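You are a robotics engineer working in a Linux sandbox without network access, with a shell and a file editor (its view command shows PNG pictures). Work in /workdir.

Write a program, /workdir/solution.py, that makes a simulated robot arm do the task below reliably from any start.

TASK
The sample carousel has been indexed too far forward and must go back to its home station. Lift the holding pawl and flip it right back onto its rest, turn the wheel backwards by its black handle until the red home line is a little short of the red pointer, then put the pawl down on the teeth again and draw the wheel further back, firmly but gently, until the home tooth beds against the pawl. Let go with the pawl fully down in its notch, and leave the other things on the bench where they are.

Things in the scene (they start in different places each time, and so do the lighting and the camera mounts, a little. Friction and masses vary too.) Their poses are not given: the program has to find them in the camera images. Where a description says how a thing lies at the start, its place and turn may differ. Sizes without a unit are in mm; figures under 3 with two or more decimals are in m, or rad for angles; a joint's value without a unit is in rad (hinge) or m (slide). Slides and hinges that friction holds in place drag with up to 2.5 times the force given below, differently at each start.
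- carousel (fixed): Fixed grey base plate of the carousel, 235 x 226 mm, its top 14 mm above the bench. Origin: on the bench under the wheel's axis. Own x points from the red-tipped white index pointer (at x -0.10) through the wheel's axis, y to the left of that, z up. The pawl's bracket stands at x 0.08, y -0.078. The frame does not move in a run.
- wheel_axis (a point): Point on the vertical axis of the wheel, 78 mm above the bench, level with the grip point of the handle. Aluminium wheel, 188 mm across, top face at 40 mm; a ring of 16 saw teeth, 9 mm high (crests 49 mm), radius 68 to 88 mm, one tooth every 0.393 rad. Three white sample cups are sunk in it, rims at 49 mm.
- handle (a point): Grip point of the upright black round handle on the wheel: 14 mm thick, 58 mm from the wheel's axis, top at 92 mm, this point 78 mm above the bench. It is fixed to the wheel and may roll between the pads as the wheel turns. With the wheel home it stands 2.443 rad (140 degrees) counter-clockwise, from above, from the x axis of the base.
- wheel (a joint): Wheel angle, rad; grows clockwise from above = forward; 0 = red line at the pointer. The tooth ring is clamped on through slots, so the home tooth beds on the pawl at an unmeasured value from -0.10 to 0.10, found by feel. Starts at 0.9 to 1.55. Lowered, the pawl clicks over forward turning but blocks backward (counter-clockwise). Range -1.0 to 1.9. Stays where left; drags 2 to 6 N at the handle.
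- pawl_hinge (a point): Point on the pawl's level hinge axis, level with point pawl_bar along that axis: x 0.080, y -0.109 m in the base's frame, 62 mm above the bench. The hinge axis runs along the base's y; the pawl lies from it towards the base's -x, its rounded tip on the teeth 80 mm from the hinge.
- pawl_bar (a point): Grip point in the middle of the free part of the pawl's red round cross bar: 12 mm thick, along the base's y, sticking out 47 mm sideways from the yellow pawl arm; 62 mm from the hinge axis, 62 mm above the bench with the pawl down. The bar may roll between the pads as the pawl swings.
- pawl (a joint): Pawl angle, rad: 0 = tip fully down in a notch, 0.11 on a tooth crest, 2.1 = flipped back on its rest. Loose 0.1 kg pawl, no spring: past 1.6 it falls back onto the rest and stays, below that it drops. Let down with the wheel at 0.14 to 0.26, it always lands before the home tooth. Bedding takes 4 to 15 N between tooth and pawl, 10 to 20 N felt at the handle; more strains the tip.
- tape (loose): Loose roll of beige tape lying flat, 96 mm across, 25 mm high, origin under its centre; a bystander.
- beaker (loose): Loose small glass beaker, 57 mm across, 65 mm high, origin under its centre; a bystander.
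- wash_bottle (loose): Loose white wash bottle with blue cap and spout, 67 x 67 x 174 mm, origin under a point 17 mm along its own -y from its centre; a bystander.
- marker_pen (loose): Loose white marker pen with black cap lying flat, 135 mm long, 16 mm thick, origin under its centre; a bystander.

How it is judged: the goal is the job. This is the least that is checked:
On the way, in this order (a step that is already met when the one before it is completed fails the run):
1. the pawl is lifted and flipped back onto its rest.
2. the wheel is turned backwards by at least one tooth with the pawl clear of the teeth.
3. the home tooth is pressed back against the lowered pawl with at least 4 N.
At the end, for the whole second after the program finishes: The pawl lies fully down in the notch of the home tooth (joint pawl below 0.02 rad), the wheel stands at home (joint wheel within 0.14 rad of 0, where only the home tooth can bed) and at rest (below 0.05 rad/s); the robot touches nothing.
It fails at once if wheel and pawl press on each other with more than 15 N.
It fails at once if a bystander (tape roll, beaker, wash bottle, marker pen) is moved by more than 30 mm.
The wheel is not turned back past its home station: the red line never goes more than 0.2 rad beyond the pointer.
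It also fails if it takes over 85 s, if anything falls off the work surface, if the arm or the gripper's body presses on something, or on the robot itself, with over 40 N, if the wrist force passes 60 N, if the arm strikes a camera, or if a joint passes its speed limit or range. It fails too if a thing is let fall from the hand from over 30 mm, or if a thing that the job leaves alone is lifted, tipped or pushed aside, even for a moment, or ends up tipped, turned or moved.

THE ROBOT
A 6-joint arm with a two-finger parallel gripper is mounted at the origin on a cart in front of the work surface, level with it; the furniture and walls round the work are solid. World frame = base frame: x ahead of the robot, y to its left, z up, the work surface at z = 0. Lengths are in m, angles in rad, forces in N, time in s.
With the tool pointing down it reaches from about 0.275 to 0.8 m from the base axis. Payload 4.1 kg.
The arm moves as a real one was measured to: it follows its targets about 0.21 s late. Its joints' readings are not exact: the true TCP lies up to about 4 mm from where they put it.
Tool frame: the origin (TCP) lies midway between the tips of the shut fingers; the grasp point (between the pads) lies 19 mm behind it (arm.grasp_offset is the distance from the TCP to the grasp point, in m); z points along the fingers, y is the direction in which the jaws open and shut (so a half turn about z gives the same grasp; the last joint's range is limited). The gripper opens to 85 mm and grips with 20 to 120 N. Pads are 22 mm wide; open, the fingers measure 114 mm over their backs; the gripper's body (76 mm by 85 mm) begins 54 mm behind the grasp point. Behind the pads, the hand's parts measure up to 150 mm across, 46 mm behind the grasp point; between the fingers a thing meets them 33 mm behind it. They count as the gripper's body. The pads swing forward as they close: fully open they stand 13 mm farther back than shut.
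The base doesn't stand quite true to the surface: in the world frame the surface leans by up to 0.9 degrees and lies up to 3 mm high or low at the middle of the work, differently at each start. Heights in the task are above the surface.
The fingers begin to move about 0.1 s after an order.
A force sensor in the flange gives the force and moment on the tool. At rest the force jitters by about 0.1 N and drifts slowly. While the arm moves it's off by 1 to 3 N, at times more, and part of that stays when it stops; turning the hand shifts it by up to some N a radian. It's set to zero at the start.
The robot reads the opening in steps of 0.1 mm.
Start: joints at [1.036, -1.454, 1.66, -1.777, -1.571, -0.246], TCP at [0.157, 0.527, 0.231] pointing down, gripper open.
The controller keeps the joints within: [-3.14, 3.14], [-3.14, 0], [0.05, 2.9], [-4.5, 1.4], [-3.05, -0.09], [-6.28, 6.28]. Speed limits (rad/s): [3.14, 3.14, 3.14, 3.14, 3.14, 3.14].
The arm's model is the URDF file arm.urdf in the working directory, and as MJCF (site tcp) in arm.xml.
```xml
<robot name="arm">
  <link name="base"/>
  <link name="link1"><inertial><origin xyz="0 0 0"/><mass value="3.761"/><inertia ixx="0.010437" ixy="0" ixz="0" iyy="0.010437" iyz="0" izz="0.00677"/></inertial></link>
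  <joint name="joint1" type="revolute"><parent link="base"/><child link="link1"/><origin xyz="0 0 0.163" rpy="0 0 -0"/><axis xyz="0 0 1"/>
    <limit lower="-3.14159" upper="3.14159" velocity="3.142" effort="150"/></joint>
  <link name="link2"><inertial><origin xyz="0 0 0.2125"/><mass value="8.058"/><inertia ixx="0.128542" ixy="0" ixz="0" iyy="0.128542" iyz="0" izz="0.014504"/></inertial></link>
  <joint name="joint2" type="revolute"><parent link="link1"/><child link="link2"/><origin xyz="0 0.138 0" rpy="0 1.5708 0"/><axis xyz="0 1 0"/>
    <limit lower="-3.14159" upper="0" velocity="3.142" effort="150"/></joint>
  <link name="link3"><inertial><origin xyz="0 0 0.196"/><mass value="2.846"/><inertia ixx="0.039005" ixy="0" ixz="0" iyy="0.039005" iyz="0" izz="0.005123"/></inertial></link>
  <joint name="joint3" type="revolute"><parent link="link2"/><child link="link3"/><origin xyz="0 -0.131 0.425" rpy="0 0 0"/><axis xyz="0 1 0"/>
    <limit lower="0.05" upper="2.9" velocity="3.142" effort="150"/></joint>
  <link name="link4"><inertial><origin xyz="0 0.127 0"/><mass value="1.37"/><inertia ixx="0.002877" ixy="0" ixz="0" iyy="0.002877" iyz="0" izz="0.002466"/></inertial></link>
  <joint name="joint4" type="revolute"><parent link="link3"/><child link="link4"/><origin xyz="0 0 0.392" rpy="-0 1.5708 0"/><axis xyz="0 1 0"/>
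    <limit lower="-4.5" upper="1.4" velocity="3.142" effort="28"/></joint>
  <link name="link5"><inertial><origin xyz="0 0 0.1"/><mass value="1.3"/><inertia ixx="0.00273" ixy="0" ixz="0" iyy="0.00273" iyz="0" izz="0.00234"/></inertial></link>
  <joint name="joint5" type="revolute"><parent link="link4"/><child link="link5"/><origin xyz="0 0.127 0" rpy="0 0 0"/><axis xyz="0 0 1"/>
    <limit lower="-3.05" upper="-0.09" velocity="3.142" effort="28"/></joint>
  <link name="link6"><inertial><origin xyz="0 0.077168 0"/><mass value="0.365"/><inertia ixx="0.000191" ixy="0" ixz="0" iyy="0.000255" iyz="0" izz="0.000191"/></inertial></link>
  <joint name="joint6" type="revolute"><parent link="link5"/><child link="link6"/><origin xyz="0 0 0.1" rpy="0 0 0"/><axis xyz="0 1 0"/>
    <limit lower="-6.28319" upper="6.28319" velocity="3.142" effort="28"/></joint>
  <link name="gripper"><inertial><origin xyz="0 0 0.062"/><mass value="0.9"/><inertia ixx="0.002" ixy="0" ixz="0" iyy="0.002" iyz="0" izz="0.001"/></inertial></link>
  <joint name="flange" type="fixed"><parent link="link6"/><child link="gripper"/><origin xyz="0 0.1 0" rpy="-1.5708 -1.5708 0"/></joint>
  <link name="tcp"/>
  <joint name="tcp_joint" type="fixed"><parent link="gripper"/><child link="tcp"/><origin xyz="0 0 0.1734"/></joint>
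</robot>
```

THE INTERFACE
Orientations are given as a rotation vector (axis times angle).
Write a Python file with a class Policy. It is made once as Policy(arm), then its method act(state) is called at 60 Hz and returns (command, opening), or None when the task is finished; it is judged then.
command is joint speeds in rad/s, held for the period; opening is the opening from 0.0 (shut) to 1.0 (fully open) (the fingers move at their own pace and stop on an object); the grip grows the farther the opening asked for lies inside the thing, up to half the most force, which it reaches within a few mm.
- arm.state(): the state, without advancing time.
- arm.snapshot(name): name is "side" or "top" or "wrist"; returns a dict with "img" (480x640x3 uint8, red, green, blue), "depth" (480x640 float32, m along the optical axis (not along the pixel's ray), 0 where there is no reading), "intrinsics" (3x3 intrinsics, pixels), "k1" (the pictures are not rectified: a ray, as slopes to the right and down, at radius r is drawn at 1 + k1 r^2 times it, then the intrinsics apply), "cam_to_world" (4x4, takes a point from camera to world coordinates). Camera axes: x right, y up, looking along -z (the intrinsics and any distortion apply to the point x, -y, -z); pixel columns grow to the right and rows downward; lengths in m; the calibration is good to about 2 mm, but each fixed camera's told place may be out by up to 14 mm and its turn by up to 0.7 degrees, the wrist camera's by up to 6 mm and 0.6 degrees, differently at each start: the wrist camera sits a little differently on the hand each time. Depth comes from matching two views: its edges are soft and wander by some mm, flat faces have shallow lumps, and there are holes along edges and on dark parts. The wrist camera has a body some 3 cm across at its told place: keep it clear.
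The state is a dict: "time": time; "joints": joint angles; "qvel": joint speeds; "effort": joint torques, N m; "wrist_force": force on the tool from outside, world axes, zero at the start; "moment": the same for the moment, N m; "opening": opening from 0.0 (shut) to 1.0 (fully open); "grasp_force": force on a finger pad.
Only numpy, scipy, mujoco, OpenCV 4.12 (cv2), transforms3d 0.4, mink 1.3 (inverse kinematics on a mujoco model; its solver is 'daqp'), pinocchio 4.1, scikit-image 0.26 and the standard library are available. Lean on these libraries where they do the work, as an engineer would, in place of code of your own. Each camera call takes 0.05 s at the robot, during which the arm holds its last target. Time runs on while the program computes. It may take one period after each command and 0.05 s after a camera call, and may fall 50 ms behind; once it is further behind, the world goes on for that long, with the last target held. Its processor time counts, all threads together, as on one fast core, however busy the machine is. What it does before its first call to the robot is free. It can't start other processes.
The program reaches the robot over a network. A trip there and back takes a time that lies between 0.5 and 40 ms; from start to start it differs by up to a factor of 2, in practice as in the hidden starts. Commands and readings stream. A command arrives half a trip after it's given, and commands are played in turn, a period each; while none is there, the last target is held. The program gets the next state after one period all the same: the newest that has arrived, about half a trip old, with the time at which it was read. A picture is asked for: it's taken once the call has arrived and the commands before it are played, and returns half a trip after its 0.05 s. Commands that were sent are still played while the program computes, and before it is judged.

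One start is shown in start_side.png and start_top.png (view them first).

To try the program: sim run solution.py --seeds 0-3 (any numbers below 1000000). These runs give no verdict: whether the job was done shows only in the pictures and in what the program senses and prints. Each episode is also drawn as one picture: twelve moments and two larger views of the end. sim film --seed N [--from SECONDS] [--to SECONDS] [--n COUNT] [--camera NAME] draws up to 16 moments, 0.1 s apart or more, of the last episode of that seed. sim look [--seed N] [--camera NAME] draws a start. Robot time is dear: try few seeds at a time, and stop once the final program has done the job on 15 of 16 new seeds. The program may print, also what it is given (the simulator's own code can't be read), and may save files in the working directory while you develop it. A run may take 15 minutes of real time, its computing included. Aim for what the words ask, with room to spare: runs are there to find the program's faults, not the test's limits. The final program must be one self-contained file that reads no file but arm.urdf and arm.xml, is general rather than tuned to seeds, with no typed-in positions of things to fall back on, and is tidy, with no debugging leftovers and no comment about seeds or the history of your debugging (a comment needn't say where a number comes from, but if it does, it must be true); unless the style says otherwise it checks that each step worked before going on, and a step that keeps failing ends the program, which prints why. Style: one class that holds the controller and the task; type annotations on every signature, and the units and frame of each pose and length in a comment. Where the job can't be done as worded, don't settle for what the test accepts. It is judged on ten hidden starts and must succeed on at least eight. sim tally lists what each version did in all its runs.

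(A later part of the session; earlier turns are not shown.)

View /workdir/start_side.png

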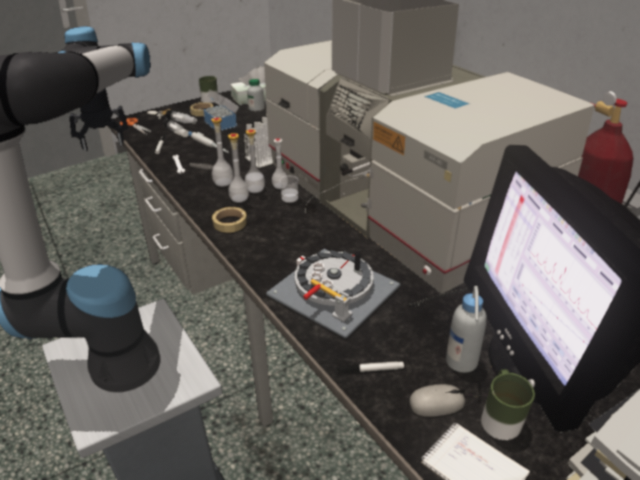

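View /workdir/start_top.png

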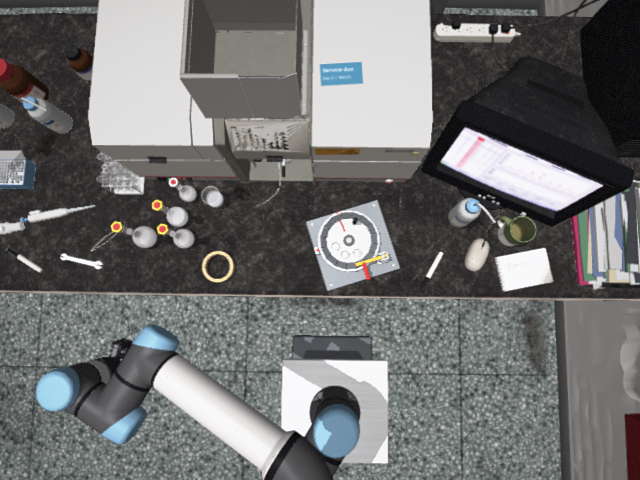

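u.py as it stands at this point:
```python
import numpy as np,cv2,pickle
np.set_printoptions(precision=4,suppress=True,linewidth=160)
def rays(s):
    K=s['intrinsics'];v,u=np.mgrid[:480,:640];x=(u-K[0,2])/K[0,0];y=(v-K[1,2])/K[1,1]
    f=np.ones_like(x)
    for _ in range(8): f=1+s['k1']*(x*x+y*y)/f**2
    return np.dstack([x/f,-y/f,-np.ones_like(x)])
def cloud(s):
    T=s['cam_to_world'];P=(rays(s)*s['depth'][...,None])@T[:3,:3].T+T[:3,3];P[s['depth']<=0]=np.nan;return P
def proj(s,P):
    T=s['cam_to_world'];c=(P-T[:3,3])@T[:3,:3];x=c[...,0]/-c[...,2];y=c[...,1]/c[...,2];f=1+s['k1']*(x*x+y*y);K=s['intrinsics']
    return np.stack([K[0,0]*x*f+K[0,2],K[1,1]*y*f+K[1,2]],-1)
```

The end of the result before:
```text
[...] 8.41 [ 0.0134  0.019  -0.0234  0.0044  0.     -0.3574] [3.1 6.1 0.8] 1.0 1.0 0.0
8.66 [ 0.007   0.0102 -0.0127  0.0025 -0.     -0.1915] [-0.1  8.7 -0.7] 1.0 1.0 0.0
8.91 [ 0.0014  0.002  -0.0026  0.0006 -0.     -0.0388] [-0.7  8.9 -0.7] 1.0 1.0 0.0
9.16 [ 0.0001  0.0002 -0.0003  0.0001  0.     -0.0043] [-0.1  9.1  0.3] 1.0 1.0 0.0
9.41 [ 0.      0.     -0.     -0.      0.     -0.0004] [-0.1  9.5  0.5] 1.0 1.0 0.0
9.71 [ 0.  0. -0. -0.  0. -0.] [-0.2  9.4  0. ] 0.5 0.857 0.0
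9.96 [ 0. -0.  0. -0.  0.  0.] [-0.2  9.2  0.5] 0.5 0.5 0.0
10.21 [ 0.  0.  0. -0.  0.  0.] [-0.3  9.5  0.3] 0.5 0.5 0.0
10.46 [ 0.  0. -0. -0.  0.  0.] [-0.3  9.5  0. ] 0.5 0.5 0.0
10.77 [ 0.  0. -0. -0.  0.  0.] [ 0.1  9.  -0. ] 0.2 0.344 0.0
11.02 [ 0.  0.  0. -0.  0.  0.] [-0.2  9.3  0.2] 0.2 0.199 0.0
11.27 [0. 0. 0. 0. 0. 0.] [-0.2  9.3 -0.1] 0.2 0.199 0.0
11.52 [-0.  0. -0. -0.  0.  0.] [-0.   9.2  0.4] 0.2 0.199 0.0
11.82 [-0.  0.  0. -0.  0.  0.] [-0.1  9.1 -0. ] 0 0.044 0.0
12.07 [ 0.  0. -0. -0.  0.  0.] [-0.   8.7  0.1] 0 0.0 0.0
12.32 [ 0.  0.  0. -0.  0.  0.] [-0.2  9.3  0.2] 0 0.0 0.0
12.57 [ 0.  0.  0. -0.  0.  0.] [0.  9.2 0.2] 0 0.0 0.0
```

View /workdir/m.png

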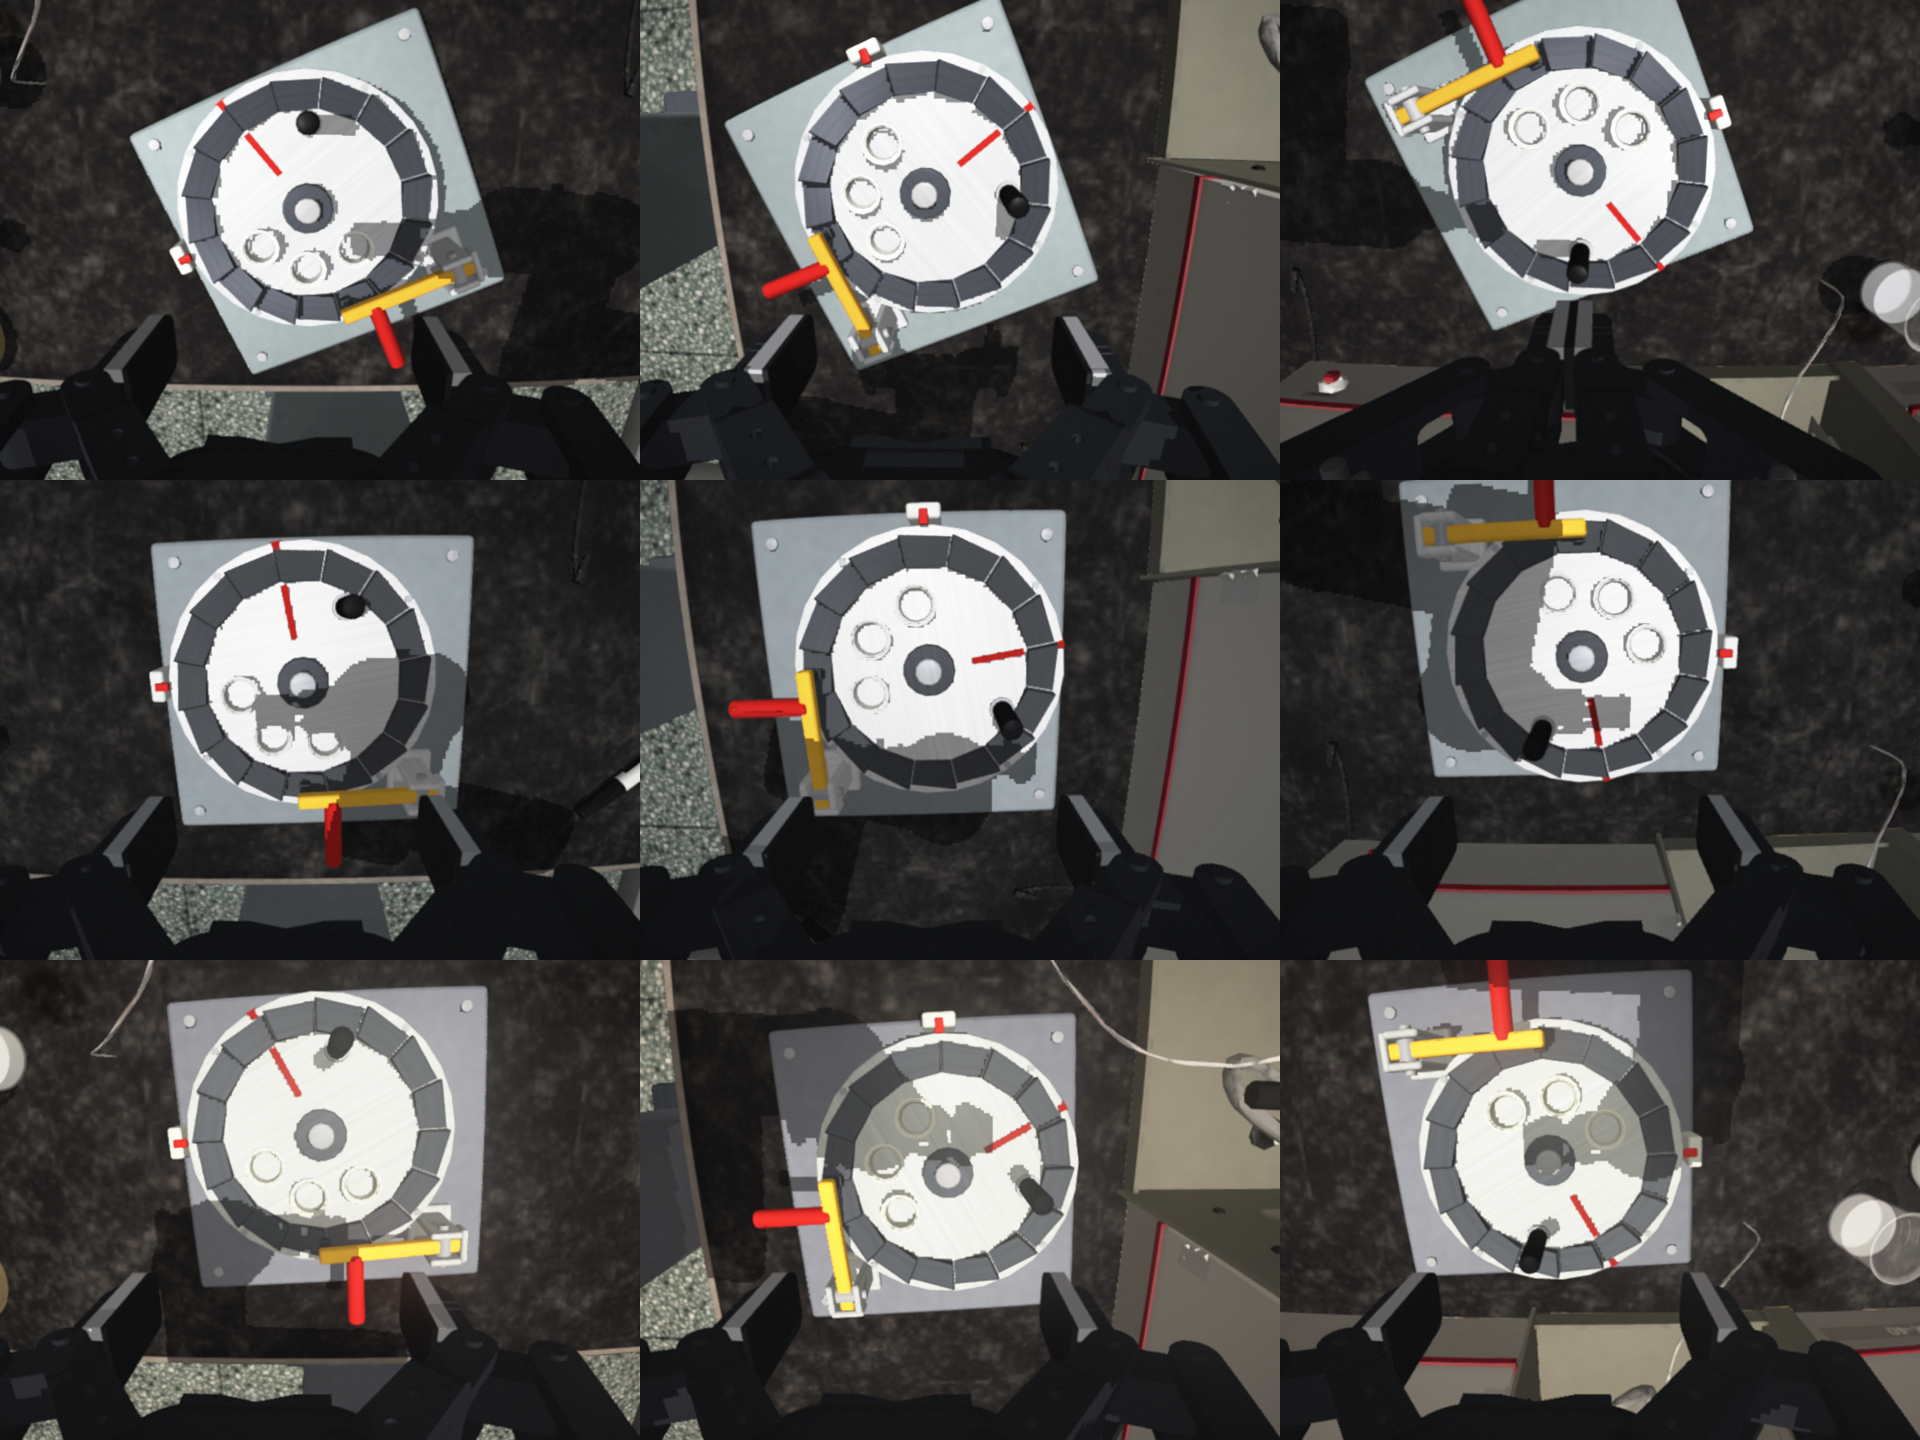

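```bash
cd /workdir; cat > a1.py <<'E'
from u import *;import glob
from scipy.optimize import least_squares
out=[]
for f in sorted(glob.glob('d/p1*')):
  D=pickle.load(open(f,'rb'));c=np.array([int(x) for x in f[5:-4].split('_')])/1000;print(f)
  row=[]
  for w in D['w'][:3]:
    I=w['img'].astype('f4');P=cloud(w);r=np.hypot(P[...,0]-c[0],P[...,1]-c[1])
    red=(I[...,0]-I[...,1:].max(2))/(I[...,0]+10)
    n,L,S,C=cv2.connectedComponentsWithStats((red>.4).astype('u1'))
    for nm,m in(('disc',(r>.025)&(r<.055)),('plate',(r>.11)&(r<.14)&(abs(P[...,2]-.014)<.009)&(I.min(2)>55)),('bench',(r>.17)&(abs(P[...,2])<.012))):
      Q=P[m][::7];A=np.c_[Q[:,:2]-c,np.ones(len(Q))];s=least_squares(lambda x:A@x-Q[:,2],[0,0,np.median(Q[:,2])],loss='cauchy',f_scale=.001);print('  ',nm,s.x,'%.4f'%np.median(abs(s.fun)),end='')
    print()
    for i in range(1,n):
      if S[i,4]>15 and np.isfinite(P[L==i]).any():
        p=np.nanmedian(P[L==i],0)
        if np.hypot(*(p[:2]-c))<.14:print('     ',S[i,4],C[i].round(1),p,np.median(red[L==i]).round(2))
    row.append(cv2.applyColorMap(np.clip(np.nan_to_num(P[...,2],nan=-1)*2400+20,0,255).astype('u1'),cv2.COLORMAP_TURBO))
  out.append(np.hstack(row))
w=D['w'][1]['img'][...,::-1]
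cv2.imwrite('m.png',np.vstack([out[0],np.hstack([cv2.resize(w[40:360,120:440],None,fx=3,fy=3,interpolation=2),cv2.resize(D['w'][2]['img'][0:320,90:410,::-1],None,fx=3,fy=3,interpolation=2)])]))
E
python3 a1.py
```

View /workdir/m.png

```text
d/p1_532_52.pkl
   disc [ 3.1827 -0.0262  0.3164] 0.0208   plate [-0.0033  0.0031  0.0108] 0.0006   bench [-0.0024  0.004  -0.0031] 0.0005
      58 [221.  104.9] [0.5846 0.1041 0.0376] 0.68
      314 [262.7 154.1] [0.5518 0.0768 0.0377] 0.75
      98 [185.  258.9] [0.4771 0.1356 0.0413] 0.7
      1046 [387.6 338.3] [ 0.4244 -0.0104  0.065 ] 0.78
   disc [0.0338 3.2924 0.3186] 0.0201   plate [0.0025 0.0079 0.0109] 0.0006   bench [ 0.0039  0.0083 -0.003 ] 0.0006
      136 [224.5  56.3] [0.4844 0.1349 0.0419] 0.7
      60 [388.8 106.8] [0.5926 0.103  0.0378] 0.73
      337 [338.9 147.6] [0.5594 0.0761 0.038 ] 0.75
      1151 [153.9 280.3] [ 0.4322 -0.0117  0.064 ] 0.78
   disc [-3.3668  0.0336  0.32  ] 0.0209   plate [-0.0013  0.0134  0.011 ] 0.0006   bench [-0.0009  0.0141 -0.0028] 0.0005
      1336 [204.7  30.6] [ 0.4372 -0.0023  0.0646] 0.78
      124 [434.6 114.4] [0.4853 0.1424 0.0426] 0.65
      294 [343.2 221.7] [0.5602 0.083  0.0381] 0.75
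      60 [380.1 266.8] [0.5934 0.1109 0.0376] 0.71
d/p1_542_8.pkl
   disc [ 2.8346 -0.0199  0.3091] 0.0214   plate [-0.0087  0.0145  0.0147] 0.0006   bench [-0.0075  0.0152  0.0007] 0.0005
      60 [275.2  64.9] [0.6193 0.0229 0.0412] 0.7
      348 [288.5 131.3] [0.5771 0.0149 0.0412] 0.75
      112 [162.1 206.9] [0.5269 0.1028 0.0467] 0.75
      1064 [332.8 355.4] [ 0.4247 -0.0154  0.0712] 0.75
   disc [0.0159 2.94   0.3099] 0.0221   plate [-0.0134  0.0036  0.0148] 0.0006   bench [-0.0123  0.0045  0.0009] 0.0006
      144 [282.7  36.5] [0.5328 0.1016 0.0457] 0.72
      57 [421.1 163.6] [0.6262 0.0212 0.0391] 0.68
      323 [358.  175.9] [0.5825 0.013  0.0411] 0.75
      1382 [125.2 228.2] [ 0.4282 -0.016   0.0719] 0.78
   disc [-2.9769  0.0246  0.3123] 0.0239   plate [-0.0032 -0.0016  0.0149] 0.0006   bench [-0.0016 -0.0008  0.001 ] 0.0005
      881 [263.7  22. ] [ 0.4449 -0.0103  0.0714] 0.74
      122 [444.8 172.8] [0.534  0.1071 0.0452] 0.74
      273 [314.7 241.5] [0.5836 0.019  0.0416] 0.71
      31 [326.3 299.3] [0.6295 0.0279 0.0388] 0.65
      17 [ 90.4 371.3] [ 0.576  -0.0518  0.2159] 0.55
d/p1_544_112.pkl
   disc [3.2958 0.0106 0.313 ] 0.0221   plate [-0.0206 -0.0017  0.011 ] 0.0006   bench [-0.02   -0.0008 -0.0029] 0.0005
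      64 [252.   53.7] [0.6292 0.1425 0.0355] 0.65
      328 [285.1 111.7] [0.5916 0.1212 0.0369] 0.56
      115 [180.4 183.2] [0.5447 0.1942 0.0417] 0.73
      1176 [355.6 331.6] [0.4455 0.0733 0.0718] 0.74
   disc [-0.0195  3.4032  0.3147] 0.0216   plate [-0.0192 -0.0082  0.0112] 0.0006   bench [0.021  0.0068 0.0039] 0.0016
      127 [298.7  65.2] [0.5446 0.1889 0.0408] 0.65
      58 [422.2 147.1] [0.629  0.1366 0.0358] 0.63
      276 [369.1 176.9] [0.5928 0.1159 0.0371] 0.58
      1368 [148.4 257.2] [0.4456 0.0683 0.0717] 0.75
   disc [-3.4526 -0.0215  0.3158] 0.0212   plate [-0.0131 -0.0057  0.0114] 0.0006   bench [-0.0125 -0.0048 -0.0025] 0.0006
      1565 [219.7  37.1] [0.455  0.0683 0.0715] 0.69
      110 [409.7 192.4] [0.5499 0.1889 0.0417] 0.67
      272 [304.  255.3] [0.5977 0.115  0.0374] 0.65
      50 [332.6 302.4] [0.6354 0.1367 0.0359] 0.64
```

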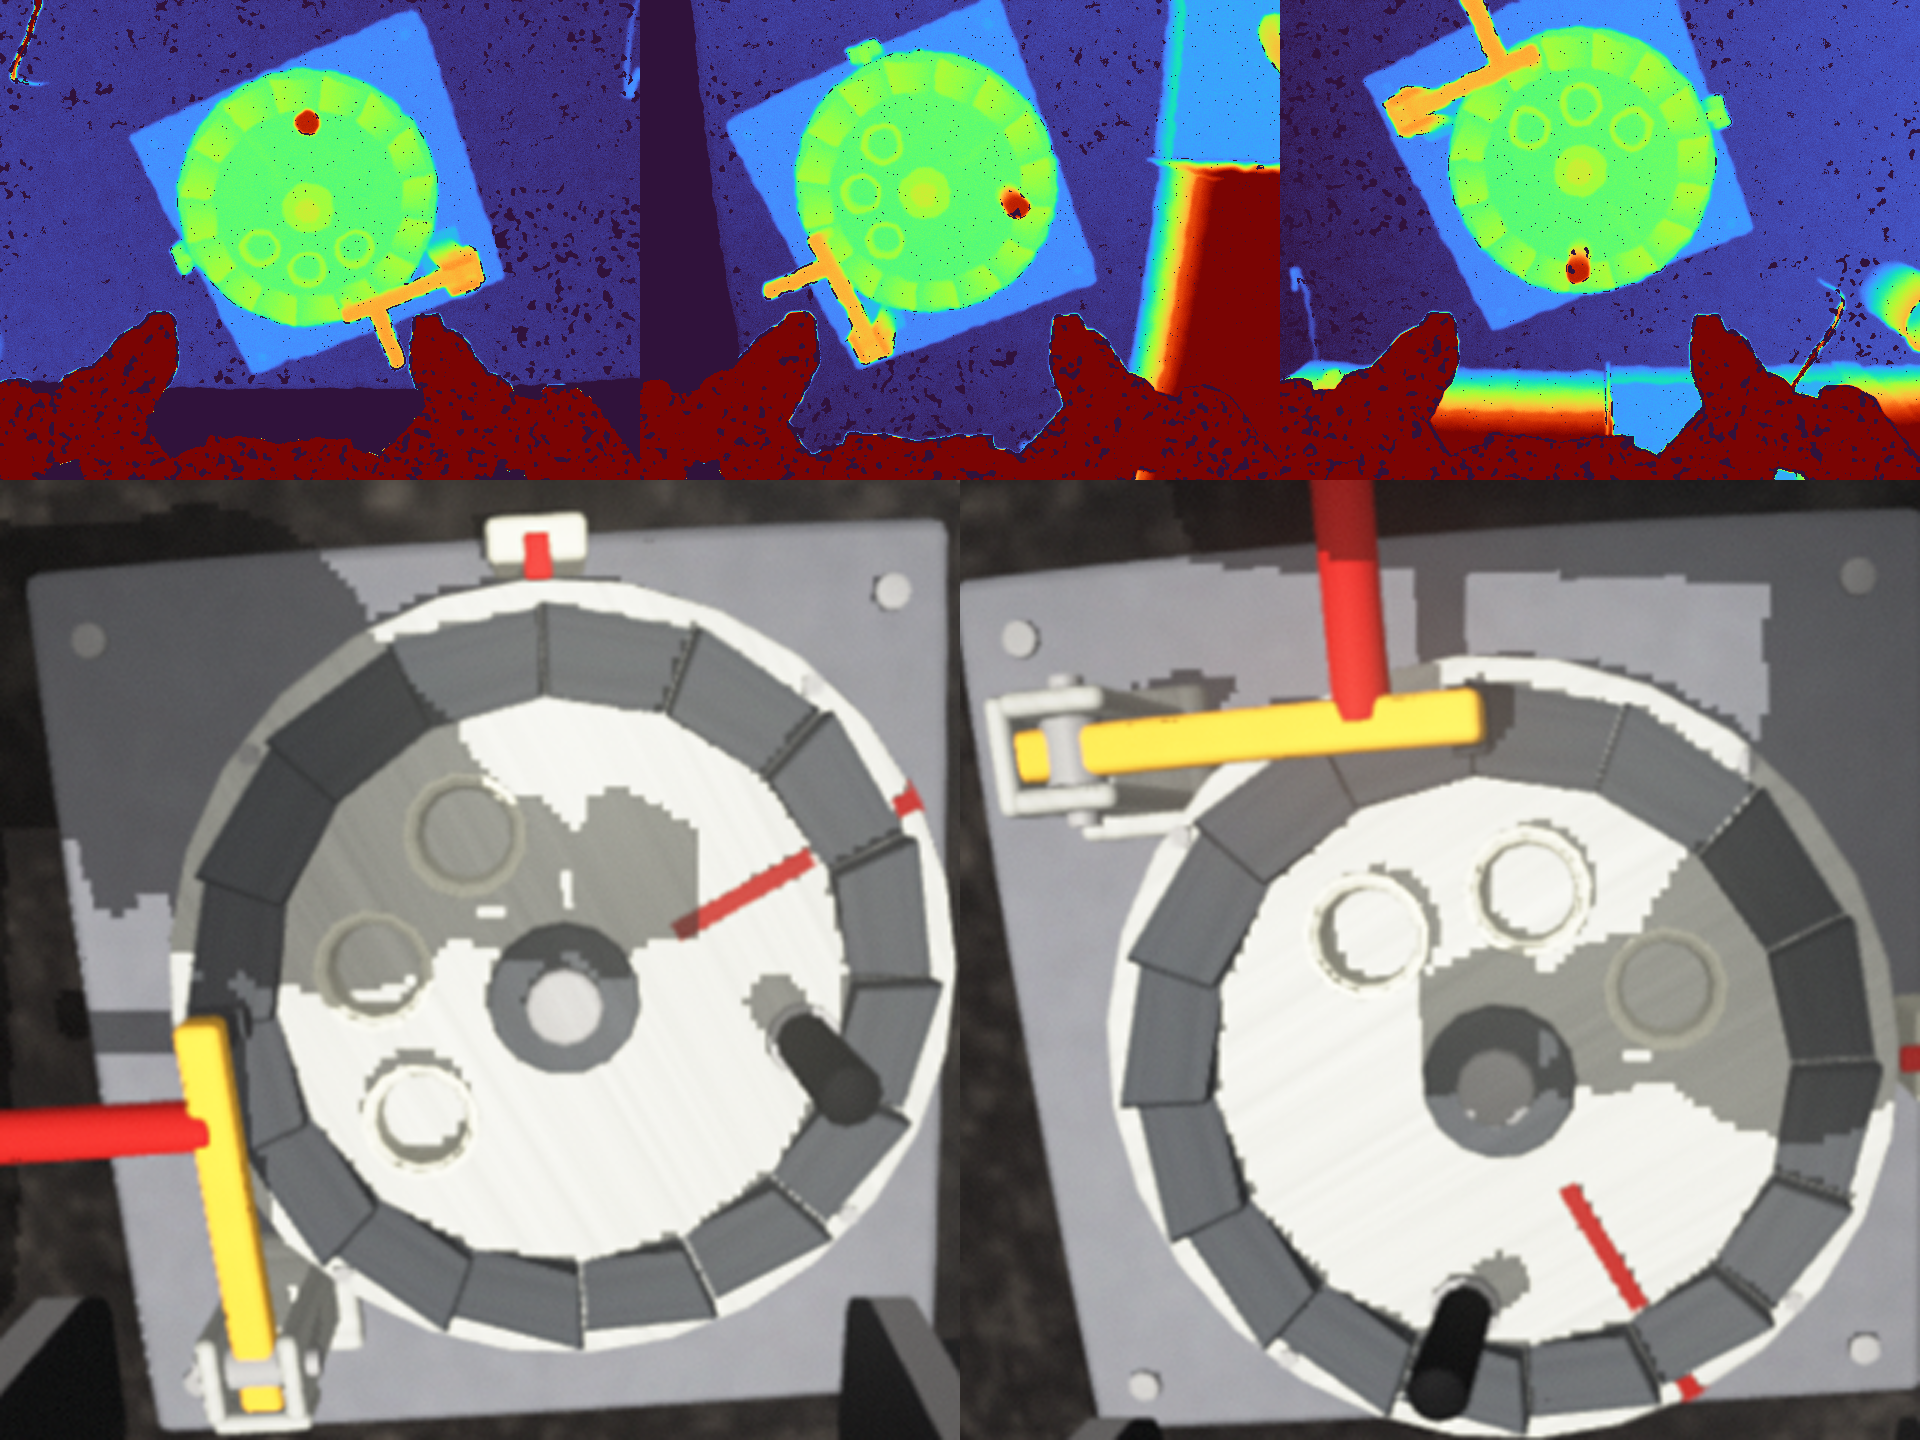

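```bash
cd /workdir; cat > solution.py <<'E'
"""Return the ratchet carousel to its home station.

Units are m, rad, s and N throughout. Frames:
  world     the robot's base: x ahead, y left, z up.
  carousel  on the bench under the wheel's axis: x from the pointer through the axis, z up.
A hand pose is (x, y, z, yaw): the TCP in m and the heading of the tool's x axis (the wrist
camera's side) in rad, with the tool pointing down.
"""
from typing import Callable, Generator, Iterator, Optional

import cv2
import mink
import mujoco
import numpy as np
from scipy.optimize import least_squares
from scipy.spatial.transform import Rotation


class Policy:
    """Controller and task. The task is a generator that yields once per control period."""

    PERIOD = 1 / 60  # s
    SETTLE = 0.45  # s for the arm to catch up with its target
    TIME_LIMIT = 80.0  # s, leaves time to let go and back away
    ATTEMPTS = 3

    # Carousel frame: lengths in m, angles in rad.
    PLATE_TOP = 0.014
    WHEEL_TOP = 0.040
    WHEEL_RADIUS = 0.094
    HUB_RADIUS = 0.017
    TEETH_RADII = (0.068, 0.088)
    POINTER_TOP = 0.045
    HANDLE_RADIUS = 0.058  # from the wheel's axis
    HANDLE_HOME = 2.443  # bearing with the wheel at 0
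    HANDLE_GRIP_HEIGHT = 0.081  # keeps the fingertips well above the teeth
    HANDLE_WIDTH = 0.014
    HINGE = np.array([0.080, -0.112, 0.062])  # on the hinge axis, level with the grip on the bar
    BAR_RADIUS = 0.062  # from the hinge axis
    BAR_WIDTH = 0.012
    VIEW_HEIGHT = 0.20  # TCP, for pictures
    CLEAR_HEIGHT = 0.155  # TCP, above the handle and the raised pawl

    TRAVEL_HEIGHT = 0.32  # m, world: TCP above the bottles and flasks
    FULL_GAP = 0.085  # m between the open pads
    APPROACH_GAP = 0.040  # m between the pads on the way to and from a grip

    # Joint values of the pawl and the wheel, rad.
    PAWL_REST = 2.1
    PAWL_CREST = 0.11
    WHEEL_SHORT = 0.21  # where the pawl is let down
    WHEEL_SHORT_MARGIN = 0.04
    WHEEL_HOME_MARGIN = 0.135

    # Forces, N.
    GRIP_FORCE = 20.0
    BED_FORCE = 10.5  # at the handle, on top of the wheel's drag: about 8 N at the tooth
    ABORT_FORCE = 35.0
    GIVE = 0.0002  # m/s per N: how fast the hand gives way to a force

    def __init__(self, arm: object) -> None:
        self.arm = arm
        self.config = mink.Configuration(mujoco.MjModel.from_xml_path("arm.xml"))
        self.tcp_task = mink.FrameTask("tcp", "site", position_cost=1.0, orientation_cost=1.0)
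        self.limits = [
            mink.ConfigurationLimit(self.config.model),
            mink.VelocityLimit(self.config.model, {f"joint{i}": 2.8 for i in range(1, 7)}),
        ]
        self.state = arm.state()
        self.config.update(self.state["joints"])
        tcp = self.config.get_transform_frame_to_world("tcp", "site")  # m, world
        self.hand = np.r_[tcp.translation(), tcp.rotation().compute_yaw_radians()]  # ordered hand pose, world
        self.gap = self.FULL_GAP  # ordered gap between the pads, m
        self.measured = mink.Configuration(self.config.model)
        self.tool_bias = np.zeros(3)  # force error that turns with the hand: N, tool frame
        self.tare = np.zeros(3)  # N, world
        self.force = np.zeros(3)  # corrected and smoothed force on the hand: N, world
        self.origin = np.zeros(3)  # of the carousel frame: m, world
        self.axes = np.eye(3)  # of the carousel frame, as columns in the world
        self.wheel = 0.0  # joint value last seen, rad
        self.pawl = 0.0  # joint value last seen, rad
        self.bedded = False
        self.deadline = self.TIME_LIMIT
        self.task = self._run()

    # ------------------------------------------------------------------ controller

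    def act(self, state: dict) -> Optional[tuple[np.ndarray, float]]:
        """Advance the task by one period; return joint speeds (rad/s) and the opening (0 to 1)."""
        self.state = state
        force = state["wrist_force"] - self._tool_axes() @ self.tool_bias - self.tare
        self.force = self.force + 0.35 * (force - self.force)
        try:
            next(self.task)
        except StopIteration:
            return None
        turn = mink.SO3.from_rpy_radians(np.pi, 0.0, self.hand[3])
        self.tcp_task.set_target(mink.SE3.from_rotation_and_translation(turn, self.hand[:3]))
        speeds = mink.solve_ik(self.config, [self.tcp_task], self.PERIOD, "daqp", damping=1e-9, limits=self.limits)
        self.config.integrate_inplace(speeds, self.PERIOD)
        return speeds, self.gap / self.FULL_GAP

    def _tool_axes(self) -> np.ndarray:
        """The tool's measured axes, as columns in the world."""
        self.measured.update(self.state["joints"])
        return self.measured.data.site("tcp").xmat.reshape(3, 3).copy()

    def _ramp(self, seconds: float) -> np.ndarray:
        """Minimum-jerk progress from 0 to 1, one value per period."""
        u = np.linspace(0.0, 1.0, int(seconds / self.PERIOD) + 2)[1:]
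        return u**3 * (10 - 15 * u + 6 * u**2)

    def _wait(self, seconds: float) -> Iterator[None]:
        for _ in range(round(seconds / self.PERIOD)):
            yield

    def _step(self) -> Iterator[None]:
        """Let one period of motion pass, watching the force and the clock."""
        yield
        if np.linalg.norm(self.force) > self.ABORT_FORCE:
            raise RuntimeError(f"unexpected force of {np.linalg.norm(self.force):.0f} N on the hand")
        if self.state["time"] > self.TIME_LIMIT:
            raise RuntimeError("out of time")

    def _move(self, *poses: np.ndarray) -> Iterator[None]:
        """Move through hand poses (m and rad, world), rounding the corners, and settle."""
        legs = np.diff([self.hand, *poses], axis=0)
        ramps = [self._ramp(max(0.3, 2.6 * np.sqrt(np.linalg.norm(leg[:3])), 0.8 * abs(leg[3]) + 0.3))
                 for leg in legs]
        starts = np.cumsum([0] + [round(0.75 * len(ramp)) for ramp in ramps[:-1]])
        path = np.tile(self.hand, (max(s + len(r) for s, r in zip(starts, ramps)), 1))
        for leg, ramp, start in zip(legs, ramps, starts):
            path += np.outer(np.pad(ramp, (start, len(path) - start - len(ramp)), constant_values=(0, 1)), leg)
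        for pose in path:
            self.hand = pose
            yield from self._step()
        yield from self._wait(self.SETTLE)

    def _mean_force(self, seconds: float) -> Generator[None, None, np.ndarray]:
        """Hold still and return the mean force on the hand (N, world)."""
        samples = []
        for _ in self._wait(seconds):
            yield
            samples.append(self.force)
        return np.mean(samples, axis=0)

    def _zero_force(self) -> Iterator[None]:
        self.tare = self.tare + (yield from self._mean_force(0.2))
        self.force = np.zeros(3)

    def _give_way(self, direction: np.ndarray) -> None:
        """Shift the hand for one period with the force along a unit direction (world)."""
        self.hand = self.hand + np.r_[self.GIVE * self.PERIOD * (self.force @ direction) * direction, 0.0]

    def _jaw_axis(self) -> np.ndarray:
        """Unit direction (world) in which the jaws shut; on the handle, the wheel's way back."""
        return np.array([np.sin(self.hand[3]), -np.cos(self.hand[3]), 0.0])

    def _grip(self, pose: np.ndarray, width: float) -> Iterator[None]:
        """Come down to a hand pose (m and rad, world) and lightly grip a rod `width` m thick."""
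        self.gap = self.APPROACH_GAP
        yield from self._move(self._above(pose), pose)
        yield from self._zero_force()
        while self.state["grasp_force"] < self.GRIP_FORCE:
            speed = 0.05 if self.gap > width + 0.008 else 0.008  # m/s
            self.gap -= speed * self.PERIOD
            if self.gap < width - 0.008:
                raise RuntimeError("nothing between the pads")
            self._give_way(self._jaw_axis())
            yield from self._step()
        for _ in self._wait(0.3):
            self._give_way(self._jaw_axis())
            yield from self._step()

    def _check_grip(self) -> None:
        if self.state["grasp_force"] < 0.1 * self.GRIP_FORCE:
            raise RuntimeError("the grip was lost")

    def _let_go(self) -> Iterator[None]:
        """Ease the pads apart."""
        start = self.gap
        for u in self._ramp(0.7):
            self.gap = start + u * max(0.0, self.APPROACH_GAP - start)
            yield

    def _back_away(self) -> Iterator[None]:
        """After a fault, let go and rise clear, whatever force is felt."""
        yield from self._let_go()
        start, end = self.hand, self._above(self.hand)
        for u in self._ramp(1.2):
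            self.hand = start + u * (end - start)
            yield
        yield from self._wait(self.SETTLE)

    # ------------------------------------------------------------------ hand poses

    def _pose(self, point: np.ndarray, heading: float) -> np.ndarray:
        """Hand pose (world) for a TCP point (m) and a heading (rad) in the carousel frame."""
        yaw = np.arctan2(self.axes[1, 1], self.axes[0, 1]) - np.pi / 2
        return np.r_[self.origin + self.axes @ point, yaw + heading]

    def _above(self, pose: np.ndarray) -> np.ndarray:
        """A hand pose (m and rad, world) raised until it clears the carousel."""
        return np.r_[pose[:2], max(pose[2], self.origin[2] + self.CLEAR_HEIGHT), pose[3]]

    def _view_pose(self) -> np.ndarray:
        """Hand pose (m and rad, world) over the wheel, with the camera on the pawl's side."""
        return self._pose(np.array([0.0, 0.0, self.VIEW_HEIGHT]), 1.5 * np.pi)

    def _bar_pose(self, pawl: float) -> np.ndarray:
        """Hand pose (m and rad, world) that holds the cross bar at a pawl angle (rad)."""
        bar = self.HINGE + self.BAR_RADIUS * np.array([-np.cos(pawl), 0.0, np.sin(pawl)])  # m, carousel
        return self._pose(bar - [0.0, 0.0, self.arm.grasp_offset], 1.5 * np.pi)

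    def _handle_pose(self, wheel: float) -> np.ndarray:
        """Hand pose (m and rad, world) on the handle at a wheel angle (rad), jaws along its path."""
        bearing = self.HANDLE_HOME - wheel
        tcp = np.array([self.HANDLE_RADIUS * np.cos(bearing), self.HANDLE_RADIUS * np.sin(bearing),
                        self.HANDLE_GRIP_HEIGHT - self.arm.grasp_offset])  # m, carousel
        return self._pose(tcp, bearing + np.pi)

    # ------------------------------------------------------------------ vision

    @staticmethod
    def _sample(shot: dict, image: np.ndarray, points: np.ndarray, mode: int = cv2.INTER_LINEAR) -> np.ndarray:
        """Read an image where a snapshot shows a grid of points (m, world)."""
        camera, intrinsics = shot["cam_to_world"], shot["intrinsics"]
        local = (points - camera[:3, 3]) @ camera[:3, :3] * [1, -1, -1]
        slopes = local[..., :2] / local[..., 2:]
        slopes *= 1 + shot["k1"] * np.sum(slopes**2, axis=-1, keepdims=True)
        pixels = slopes * np.diag(intrinsics)[:2] + intrinsics[:2, 2]
        return cv2.remap(image, pixels.astype(np.float32), None, mode)

    @staticmethod
    def _rays(shot: dict, mask: np.ndarray) -> np.ndarray:
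        """Rays (world) through the masked pixels, scaled to 1 m of depth."""
        pixels = np.argwhere(mask)[:, None, ::-1].astype(float)
        if not len(pixels):
            raise RuntimeError("the carousel is not in the picture")
        slopes = cv2.undistortPoints(pixels, shot["intrinsics"], np.array([shot["k1"], 0, 0, 0]))[:, 0]
        return np.c_[slopes, np.ones(len(slopes))] * [1, -1, -1] @ shot["cam_to_world"][:3, :3].T

    @staticmethod
    def _frame(normal: np.ndarray, yaw: float) -> np.ndarray:
        """Axes (columns, world) with z along a normal, turned about it by a yaw (rad)."""
        lean = Rotation.from_rotvec(np.cross([0.0, 0.0, 1.0], normal))
        return (lean * Rotation.from_euler("z", yaw)).as_matrix()

    @staticmethod
    def _redness(image: np.ndarray) -> np.ndarray:
        """How red each pixel is, up to 1, in light and shadow alike."""
        red, green, blue = cv2.split(image.astype(np.float32))
        return (red - np.maximum(green, blue)) / (red + 10)

    def _find_wheel(self) -> np.ndarray:
        """Rough x, y of the wheel's axis (m, world): a bright disc in a dark ring, seen from above."""
        shot = self.arm.snapshot("top")
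        cell = 0.003  # m
        x, y = np.mgrid[0.2:0.85:cell, -0.6:0.6:cell]  # m, world: the bench within reach
        plan = self._sample(shot, shot["img"], np.dstack([x, y, np.full_like(x, self.WHEEL_TOP)]))
        half = int(self.TEETH_RADII[1] / cell)
        radius = cell * np.hypot(*np.mgrid[-half:half + 1, -half:half + 1])  # m
        disc = (radius > self.HUB_RADIUS) & (radius < self.TEETH_RADII[0])
        score = cv2.matchTemplate(plan.min(axis=2).astype(np.float32), disc.astype(np.float32),
                                  cv2.TM_CCOEFF_NORMED, mask=(radius < self.TEETH_RADII[1]).astype(np.float32))
        score[~(score <= 1)] = 0
        row, column = np.unravel_index(score.argmax(), score.shape)
        if score[row, column] < 0.55:
            raise RuntimeError("the top camera does not see the wheel")
        return np.array([x[row + half, 0], y[0, column + half]])

    def _fit_plate(self, shot: dict) -> tuple[np.ndarray, np.ndarray]:
        """A point on the bench near the wheel's axis (m, world) and the bench's normal, from the plate."""
        mask = np.zeros(shot["depth"].shape, bool)
        mask[::5, ::5] = shot["depth"][::5, ::5] > 0
        points = shot["cam_to_world"][:3, 3] + self._rays(shot, mask) * shot["depth"][mask, None]  # m, world
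        points -= self.origin
        radius = np.hypot(points[:, 0], points[:, 1])
        face = points[(radius < self.TEETH_RADII[0]) & (abs(points[:, 2] - self.WHEEL_TOP) < 0.02), 2]
        if len(face) < 100:
            raise RuntimeError("the wrist camera does not see the wheel")
        level = np.median(face) - self.WHEEL_TOP + self.PLATE_TOP
        plate = points[(radius < 0.16) & (abs(points[:, 2] - level) < 0.007)]
        if len(plate) < 100:
            raise RuntimeError("the wrist camera does not see the base plate")
        fit = least_squares(lambda p: plate[:, :2] @ p[:2] + p[2] - plate[:, 2], [0.0, 0.0, level],
                            loss="soft_l1", f_scale=0.001).x
        return self.origin + [0.0, 0.0, fit[2] - self.PLATE_TOP], np.array([-fit[0], -fit[1], 1.0])

    def _fit_rim(self, shot: dict, origin: np.ndarray, axes: np.ndarray) -> np.ndarray:
        """Move the origin (m, world) of a frame on the bench to under the centre of the wheel's rim."""
        bearings = np.linspace(0, 2 * np.pi, 180, endpoint=False)
        spokes = np.c_[np.cos(bearings), np.sin(bearings), np.zeros_like(bearings)]
        radii = np.arange(0.055, 0.135, 0.0005)  # m from the origin
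        points = origin + (spokes[:, None] * radii[:, None] + [0.0, 0.0, self.WHEEL_TOP]) @ axes.T  # m, world
        camera = shot["cam_to_world"]
        expected = (camera[:3, 3] - points) @ camera[:3, 2]  # m, depth of the wheel's top plane
        depth = self._sample(shot, shot["depth"], points, cv2.INTER_NEAREST)
        beyond = depth - expected > (self.WHEEL_TOP - self.PLATE_TOP) / 2
        rim = spokes[:, :2] * radii[beyond.argmax(axis=1), None]
        fit = least_squares(lambda p: np.linalg.norm(rim - p[:2], axis=1) - p[2],
                            [0.0, 0.0, self.WHEEL_RADIUS], loss="cauchy", f_scale=0.001)
        if abs(fit.x[2] - self.WHEEL_RADIUS) > 0.004 or np.median(abs(fit.fun)) > 0.002:
            raise RuntimeError("the wheel's rim was not recognised")
        return origin + axes[:, :2] @ fit.x[:2]

    def _mark_bearing(self, eye: np.ndarray, rays: np.ndarray, height: float, name: str) -> float:
        """Bearing (rad) of a flat mark `height` m up; eye (m) and rays in a frame under the wheel's axis."""
        if len(rays) < 20:
            raise RuntimeError(f"the {name} is not visible")
        points = eye + rays * (height - eye[2]) / rays[:, 2:]
        marks = points[:, 0] + 1j * points[:, 1]
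        middle = np.median(marks.real) + 1j * np.median(marks.imag)
        return float(np.angle(marks[abs(np.angle(marks / middle)) < 0.12].sum()))

    def _observe(self) -> tuple[np.ndarray, np.ndarray]:
        """Update the wheel and pawl angles from a wrist picture.

        Returns the carousel's origin (m, world) and axes as this one picture shows them.
        """
        shot = self.arm.snapshot("wrist")
        origin, normal = self._fit_plate(shot)
        level = self._frame(normal, 0.0)
        origin = self._fit_rim(shot, origin, level)

        # The red pixels: m, in the carousel frame before it is turned towards the pointer.
        red = (self._redness(shot["img"]) > 0.4) & (shot["depth"] > 0)
        eye = (shot["cam_to_world"][:3, 3] - origin) @ level
        rays = self._rays(shot, red) @ level
        points = eye + rays * shot["depth"][red, None]
        radius = np.hypot(points[:, 0], points[:, 1])
        low = abs(points[:, 2] - self.WHEEL_TOP) < 0.012
        pointer = low & (radius > self.WHEEL_RADIUS + 0.002) & (radius < self.WHEEL_RADIUS + 0.02)
        line = low & (radius > self.HUB_RADIUS) & (radius < self.TEETH_RADII[0])
        pointer_bearing = self._mark_bearing(eye, rays[pointer], self.POINTER_TOP, "pointer")
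        line_bearing = self._mark_bearing(eye, rays[line], self.WHEEL_TOP, "home line")
        self.wheel = (pointer_bearing - line_bearing + np.pi) % (2 * np.pi) - np.pi
        axes = self._frame(normal, pointer_bearing + np.pi)

        # The bar's axis lies behind the surface that is seen: m from the hinge, carousel axes.
        behind = 0.4 * self.BAR_WIDTH * rays / np.linalg.norm(rays, axis=1, keepdims=True)
        bar = (points + behind) @ level.T @ axes - self.HINGE
        bar = bar[(abs(bar[:, 1]) < 0.02) & (bar[:, 2] > -0.01)
                  & (abs(np.hypot(bar[:, 0], bar[:, 2]) - self.BAR_RADIUS) < 0.01)]
        if len(bar) < 50:
            raise RuntimeError("the pawl's bar is not visible")
        self.pawl = float(np.median(np.arctan2(bar[:, 2], -bar[:, 0])))
        return origin, axes

    # ------------------------------------------------------------------ task

    def _run(self) -> Iterator[None]:
        try:
            yield from self._attempt("find the carousel", self._survey, lambda: self.wheel > self.WHEEL_SHORT)
            yield from self._attempt("flip the pawl onto its rest", self._flip_pawl,
                                     lambda: abs(self.pawl - self.PAWL_REST) < 0.15)
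            yield from self._attempt("turn the wheel back", self._turn_wheel,
                                     lambda: abs(self.wheel - self.WHEEL_SHORT) < self.WHEEL_SHORT_MARGIN)
            yield from self._attempt("put the pawl down", self._lower_pawl,
                                     lambda: self.pawl < self.PAWL_CREST + 0.04)
            yield from self._attempt("bed the home tooth", self._bed_tooth,
                                     lambda: self.bedded and self.pawl < 0.03
                                     and abs(self.wheel) < self.WHEEL_HOME_MARGIN)
        except RuntimeError as error:
            print(f"Stopped: {error}.")
        else:
            print(f"The carousel is home: wheel at {self.wheel:.3f} rad, pawl at {self.pawl:.3f} rad.")

    def _attempt(self, name: str, action: Callable[[], Iterator[None]], worked: Callable[[], bool]) -> Iterator[None]:
        """Do a step and check it in a fresh picture, repeating it if it did not work."""
        for _ in range(self.ATTEMPTS):
            try:
                yield from action()
                yield from self._move(self._above(self.hand), self._view_pose())
                self._observe()
                if worked():
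                    return
                reason = f"the wheel is at {self.wheel:.3f} rad and the pawl at {self.pawl:.3f} rad"
            except RuntimeError as error:
                reason = str(error)
                yield from self._back_away()
            print(f"An attempt to {name} failed: {reason}.")
            if self.state["time"] > self.TIME_LIMIT:
                break
        raise RuntimeError(f"could not {name}: {reason}")

    def _survey(self) -> Iterator[None]:
        """Look at the carousel twice, half a turn of the hand apart.

        The wrist camera's sideways error and the force sensor's bias both turn with the hand: the
        mean of the views is free of the first, and the difference of the forces gives the second.
        """
        centre = self._find_wheel()  # m, world
        self.origin = np.r_[centre, 0.0]
        yield from self._move(np.r_[self.hand[:2], self.TRAVEL_HEIGHT, self.hand[3]],
                              np.r_[centre, self.TRAVEL_HEIGHT, 0.0], np.r_[centre, self.VIEW_HEIGHT, 0.0])
        first_force, first_tool = (yield from self._mean_force(0.25)), self._tool_axes()
        first_origin, first_axes = self._observe()
        yield from self._move(np.r_[centre, self.VIEW_HEIGHT, np.pi])
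        second_force = yield from self._mean_force(0.25)
        second_origin, second_axes = self._observe()
        if np.linalg.norm(first_origin - second_origin) > 0.03:
            raise RuntimeError("the two views of the carousel disagree")
        self.origin = (first_origin + second_origin) / 2
        self.axes = Rotation.from_matrix([first_axes, second_axes]).mean().as_matrix()
        self.tool_bias = self.tool_bias + first_tool.T @ (first_force - second_force) / 2 * [1, 1, 0]
        self.tare = self.tare + (first_force + second_force) / 2

    def _swing_pawl(self, start: float, end: float) -> Iterator[None]:
        """Carry the bar round the hinge between two pawl angles (rad), giving way along the pawl."""
        previous = self._bar_pose(start)
        yield from self._grip(previous, self.BAR_WIDTH)
        for pawl in start + (end - start) * self._ramp(4.0):
            pose = self._bar_pose(pawl)
            self.hand, previous = self.hand + pose - previous, pose
            self._give_way(self.axes @ [-np.cos(pawl), 0.0, np.sin(pawl)])
            self._give_way(self.axes[:, 1])
            self._check_grip()
            yield from self._step()
        yield from self._wait(self.SETTLE)

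    def _flip_pawl(self) -> Iterator[None]:
        yield from self._swing_pawl(self.pawl, self.PAWL_REST - 0.03)
        yield from self._let_go()

    def _lower_pawl(self) -> Iterator[None]:
        yield from self._swing_pawl(self.PAWL_REST, self.PAWL_CREST)
        yield from self._let_go()

    def _draw_handle(self, wheel: float, new_wheel: float) -> Iterator[None]:
        """Take the held handle one period on, between two wheel angles (rad), giving way radially."""
        self.hand = self.hand + self._handle_pose(new_wheel) - self._handle_pose(wheel)
        self._give_way(np.cross(self._jaw_axis(), [0.0, 0.0, 1.0]))
        self._check_grip()
        yield from self._step()

    def _turn_wheel(self) -> Iterator[None]:
        yield from self._grip(self._handle_pose(self.wheel), self.HANDLE_WIDTH)
        turn = self.WHEEL_SHORT - self.wheel
        angles = self.wheel + turn * np.r_[0.0, self._ramp(1.0 + 2.0 * abs(turn))]
        for wheel, new_wheel in zip(angles, angles[1:]):
            yield from self._draw_handle(wheel, new_wheel)
        yield from self._wait(self.SETTLE)
        yield from self._let_go()

    def _bed_tooth(self) -> Iterator[None]:
        """Creep backwards until the pull exceeds the wheel's drag by the bedding force."""
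        wheel = self.wheel
        yield from self._grip(self._handle_pose(wheel), self.HANDLE_WIDTH)
        pulls, drag, held = [], 6.0, 0.0
        while held < 0.6:
            pull = -self.force @ self._jaw_axis()
            if wheel > 0.125:
                pulls.append(pull)
                drag = np.median(pulls[-30:])
            lacking = drag + self.BED_FORCE - pull
            held = held + self.PERIOD if lacking < 1.5 else 0.0
            step = self.PERIOD * 0.025 * np.clip(lacking / self.BED_FORCE, -1, 1)
            yield from self._draw_handle(wheel, wheel - step)
            wheel -= step
            if wheel < -0.17:
                raise RuntimeError("no tooth met the pawl")
        self.bedded = True
        while -self.force @ self._jaw_axis() > drag + 2:
            step = self.PERIOD * 0.02
            yield from self._draw_handle(wheel, wheel + step)
            wheel += step
        yield from self._let_go()
E
sed -i '/self.deadline/d' solution.py
python3 - <<'E'
s=open('/workdir/solution.py').read()
s=s.replace("""                yield from self._move(self._above(self.hand), self._view_pose())
                self._observe()
""","""                yield from self._move(self._above(self.hand), self._view_pose(), gap=self.FULL_GAP)
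                self._observe()
""").replace("def _move(self, *poses: np.ndarray) ->","def _move(self, *poses: np.ndarray, gap: Optional[float] = None) ->").replace('rounding the corners, and settle."""','rounding the corners; then set the gap (m) and settle."""').replace("""            self.hand = pose
            yield from self._step()
""","""            self.hand = pose
            yield from self._step()
        if gap is not None:
            self.gap = gap
""")
open('/workdir/solution.py','w').write(s)
E
cat > tail.txt <<'E'

import pickle,time
_P=Policy
class Policy(_P):
    def __init__(s,arm):
        s.log=[];s.shots=[];s.ph='';np.set_printoptions(precision=4,suppress=True)
        class A:
            grasp_offset=arm.grasp_offset
            def state(_):return arm.state()
            def snapshot(_,n):
                w=arm.snapshot(n);s.shots.append(w);return w
        super().__init__(A())
    def _attempt(s,n,a,w):
        s.ph=n;yield from super()._attempt(n,a,w)
    def _observe(s):
        t=time.process_time();o,a=super()._observe()
        print('obs t=%.1f'%s.state['time'],o,'yaw %.4f wheel %.3f pawl %.3f cpu %.3f'%(np.arctan2(a[1,0],a[0,0]),s.wheel,s.pawl,time.process_time()-t));return o,a
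    def act(s,st):
        r=super().act(st)
        s.log.append(dict(st,ph=s.ph,hand=s.hand.copy(),f=s.force.copy(),gap=s.gap,tcp=s.measured.data.site('tcp').xpos.copy(),R=s._tool_axes()))
        if r is None:
            n='d/r_%d_%d.pkl'%tuple(s.origin[:2]*1000);print(n)
            pickle.dump(dict(log=s.log,shots=s.shots,o=s.origin,A=s.axes),open(n,'wb'))
        return r
E
cat > t1.py <<'E'
from u import *;import glob,time
from solution import Policy
for f in sorted(glob.glob('d/p1*')):
  D=pickle.load(open(f,'rb'));it=iter([D['top']]+D['w'])
  class A:
    def state(s):return D['log'][0]
    def snapshot(s,n):return next(it)
  p=Policy(A());p.origin=np.r_[p._find_wheel(),0];print(p.origin)
  for i in range(6):
    t=time.time();o,a=p._observe();print(o,a[:2,2],'%.4f %.4f %.4f  %.3f'%(np.arctan2(a[1,0],a[0,0]),p.wheel,p.pawl,time.time()-t))
E
python3 t1.py
```

```text
[0.533 0.051 0.   ]
[ 0.5145  0.0464 -0.0032] [ 0.0031 -0.003 ] -1.1749 1.2739 0.0335  0.016
[ 0.5219  0.0459 -0.0031] [-0.0022 -0.0075] -1.1773 1.2837 0.0301  0.013
[ 0.5228  0.0533 -0.0029] [ 0.0017 -0.0131] -1.1763 1.2814 0.0257  0.012
[ 0.5228  0.0534 -0.0029] [ 0.0017 -0.0131] -1.1761 1.2820 0.0254  0.011
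[ 0.5228  0.0533 -0.0029] [ 0.0014 -0.0133] -1.1762 1.2808 0.0259  0.011
[ 0.5227  0.0534 -0.0029] [ 0.0017 -0.013 ] -1.1774 1.2825 0.0257  0.011
[0.542 0.006 0.   ]
[0.5291 0.0064 0.0007] [ 0.0079 -0.0147] -1.5460 1.4084 0.0669  0.012
[0.5345 0.0044 0.001 ] [ 0.0121 -0.004 ] -1.5474 1.4131 0.0626  0.010
[0.5365 0.0098 0.001 ] [0.0028 0.0018] -1.5440 1.4117 0.0576  0.010
[0.5364 0.0098 0.0011] [0.0027 0.0012] -1.5435 1.4113 0.0553  0.011
[0.5364 0.0098 0.001 ] [0.0027 0.0011] -1.5446 1.4114 0.0549  0.010
[0.5366 0.0098 0.0009] [0.003  0.0013] -1.5435 1.4110 0.0544  0.010
[0.545 0.111 0.   ]
[ 0.549  0.097 -0.003] [0.0198 0.001 ] -1.5174 1.1031 0.1079  0.013
[ 0.549   0.0912 -0.0027] [0.0168 0.0066] -1.5163 1.1118 0.1067  0.012
[ 0.5549  0.091  -0.0025] [0.0113 0.0049] -1.5176 1.1105 0.1015  0.011
[ 0.5547  0.0912 -0.0025] [0.0113 0.0053] -1.5189 1.1143 0.1034  0.012
[ 0.5548  0.091  -0.0025] [0.0125 0.0048] -1.5170 1.1109 0.1028  0.012
[ 0.5549  0.091  -0.0026] [0.0125 0.0055] -1.5175 1.1101 0.1017  0.011
```

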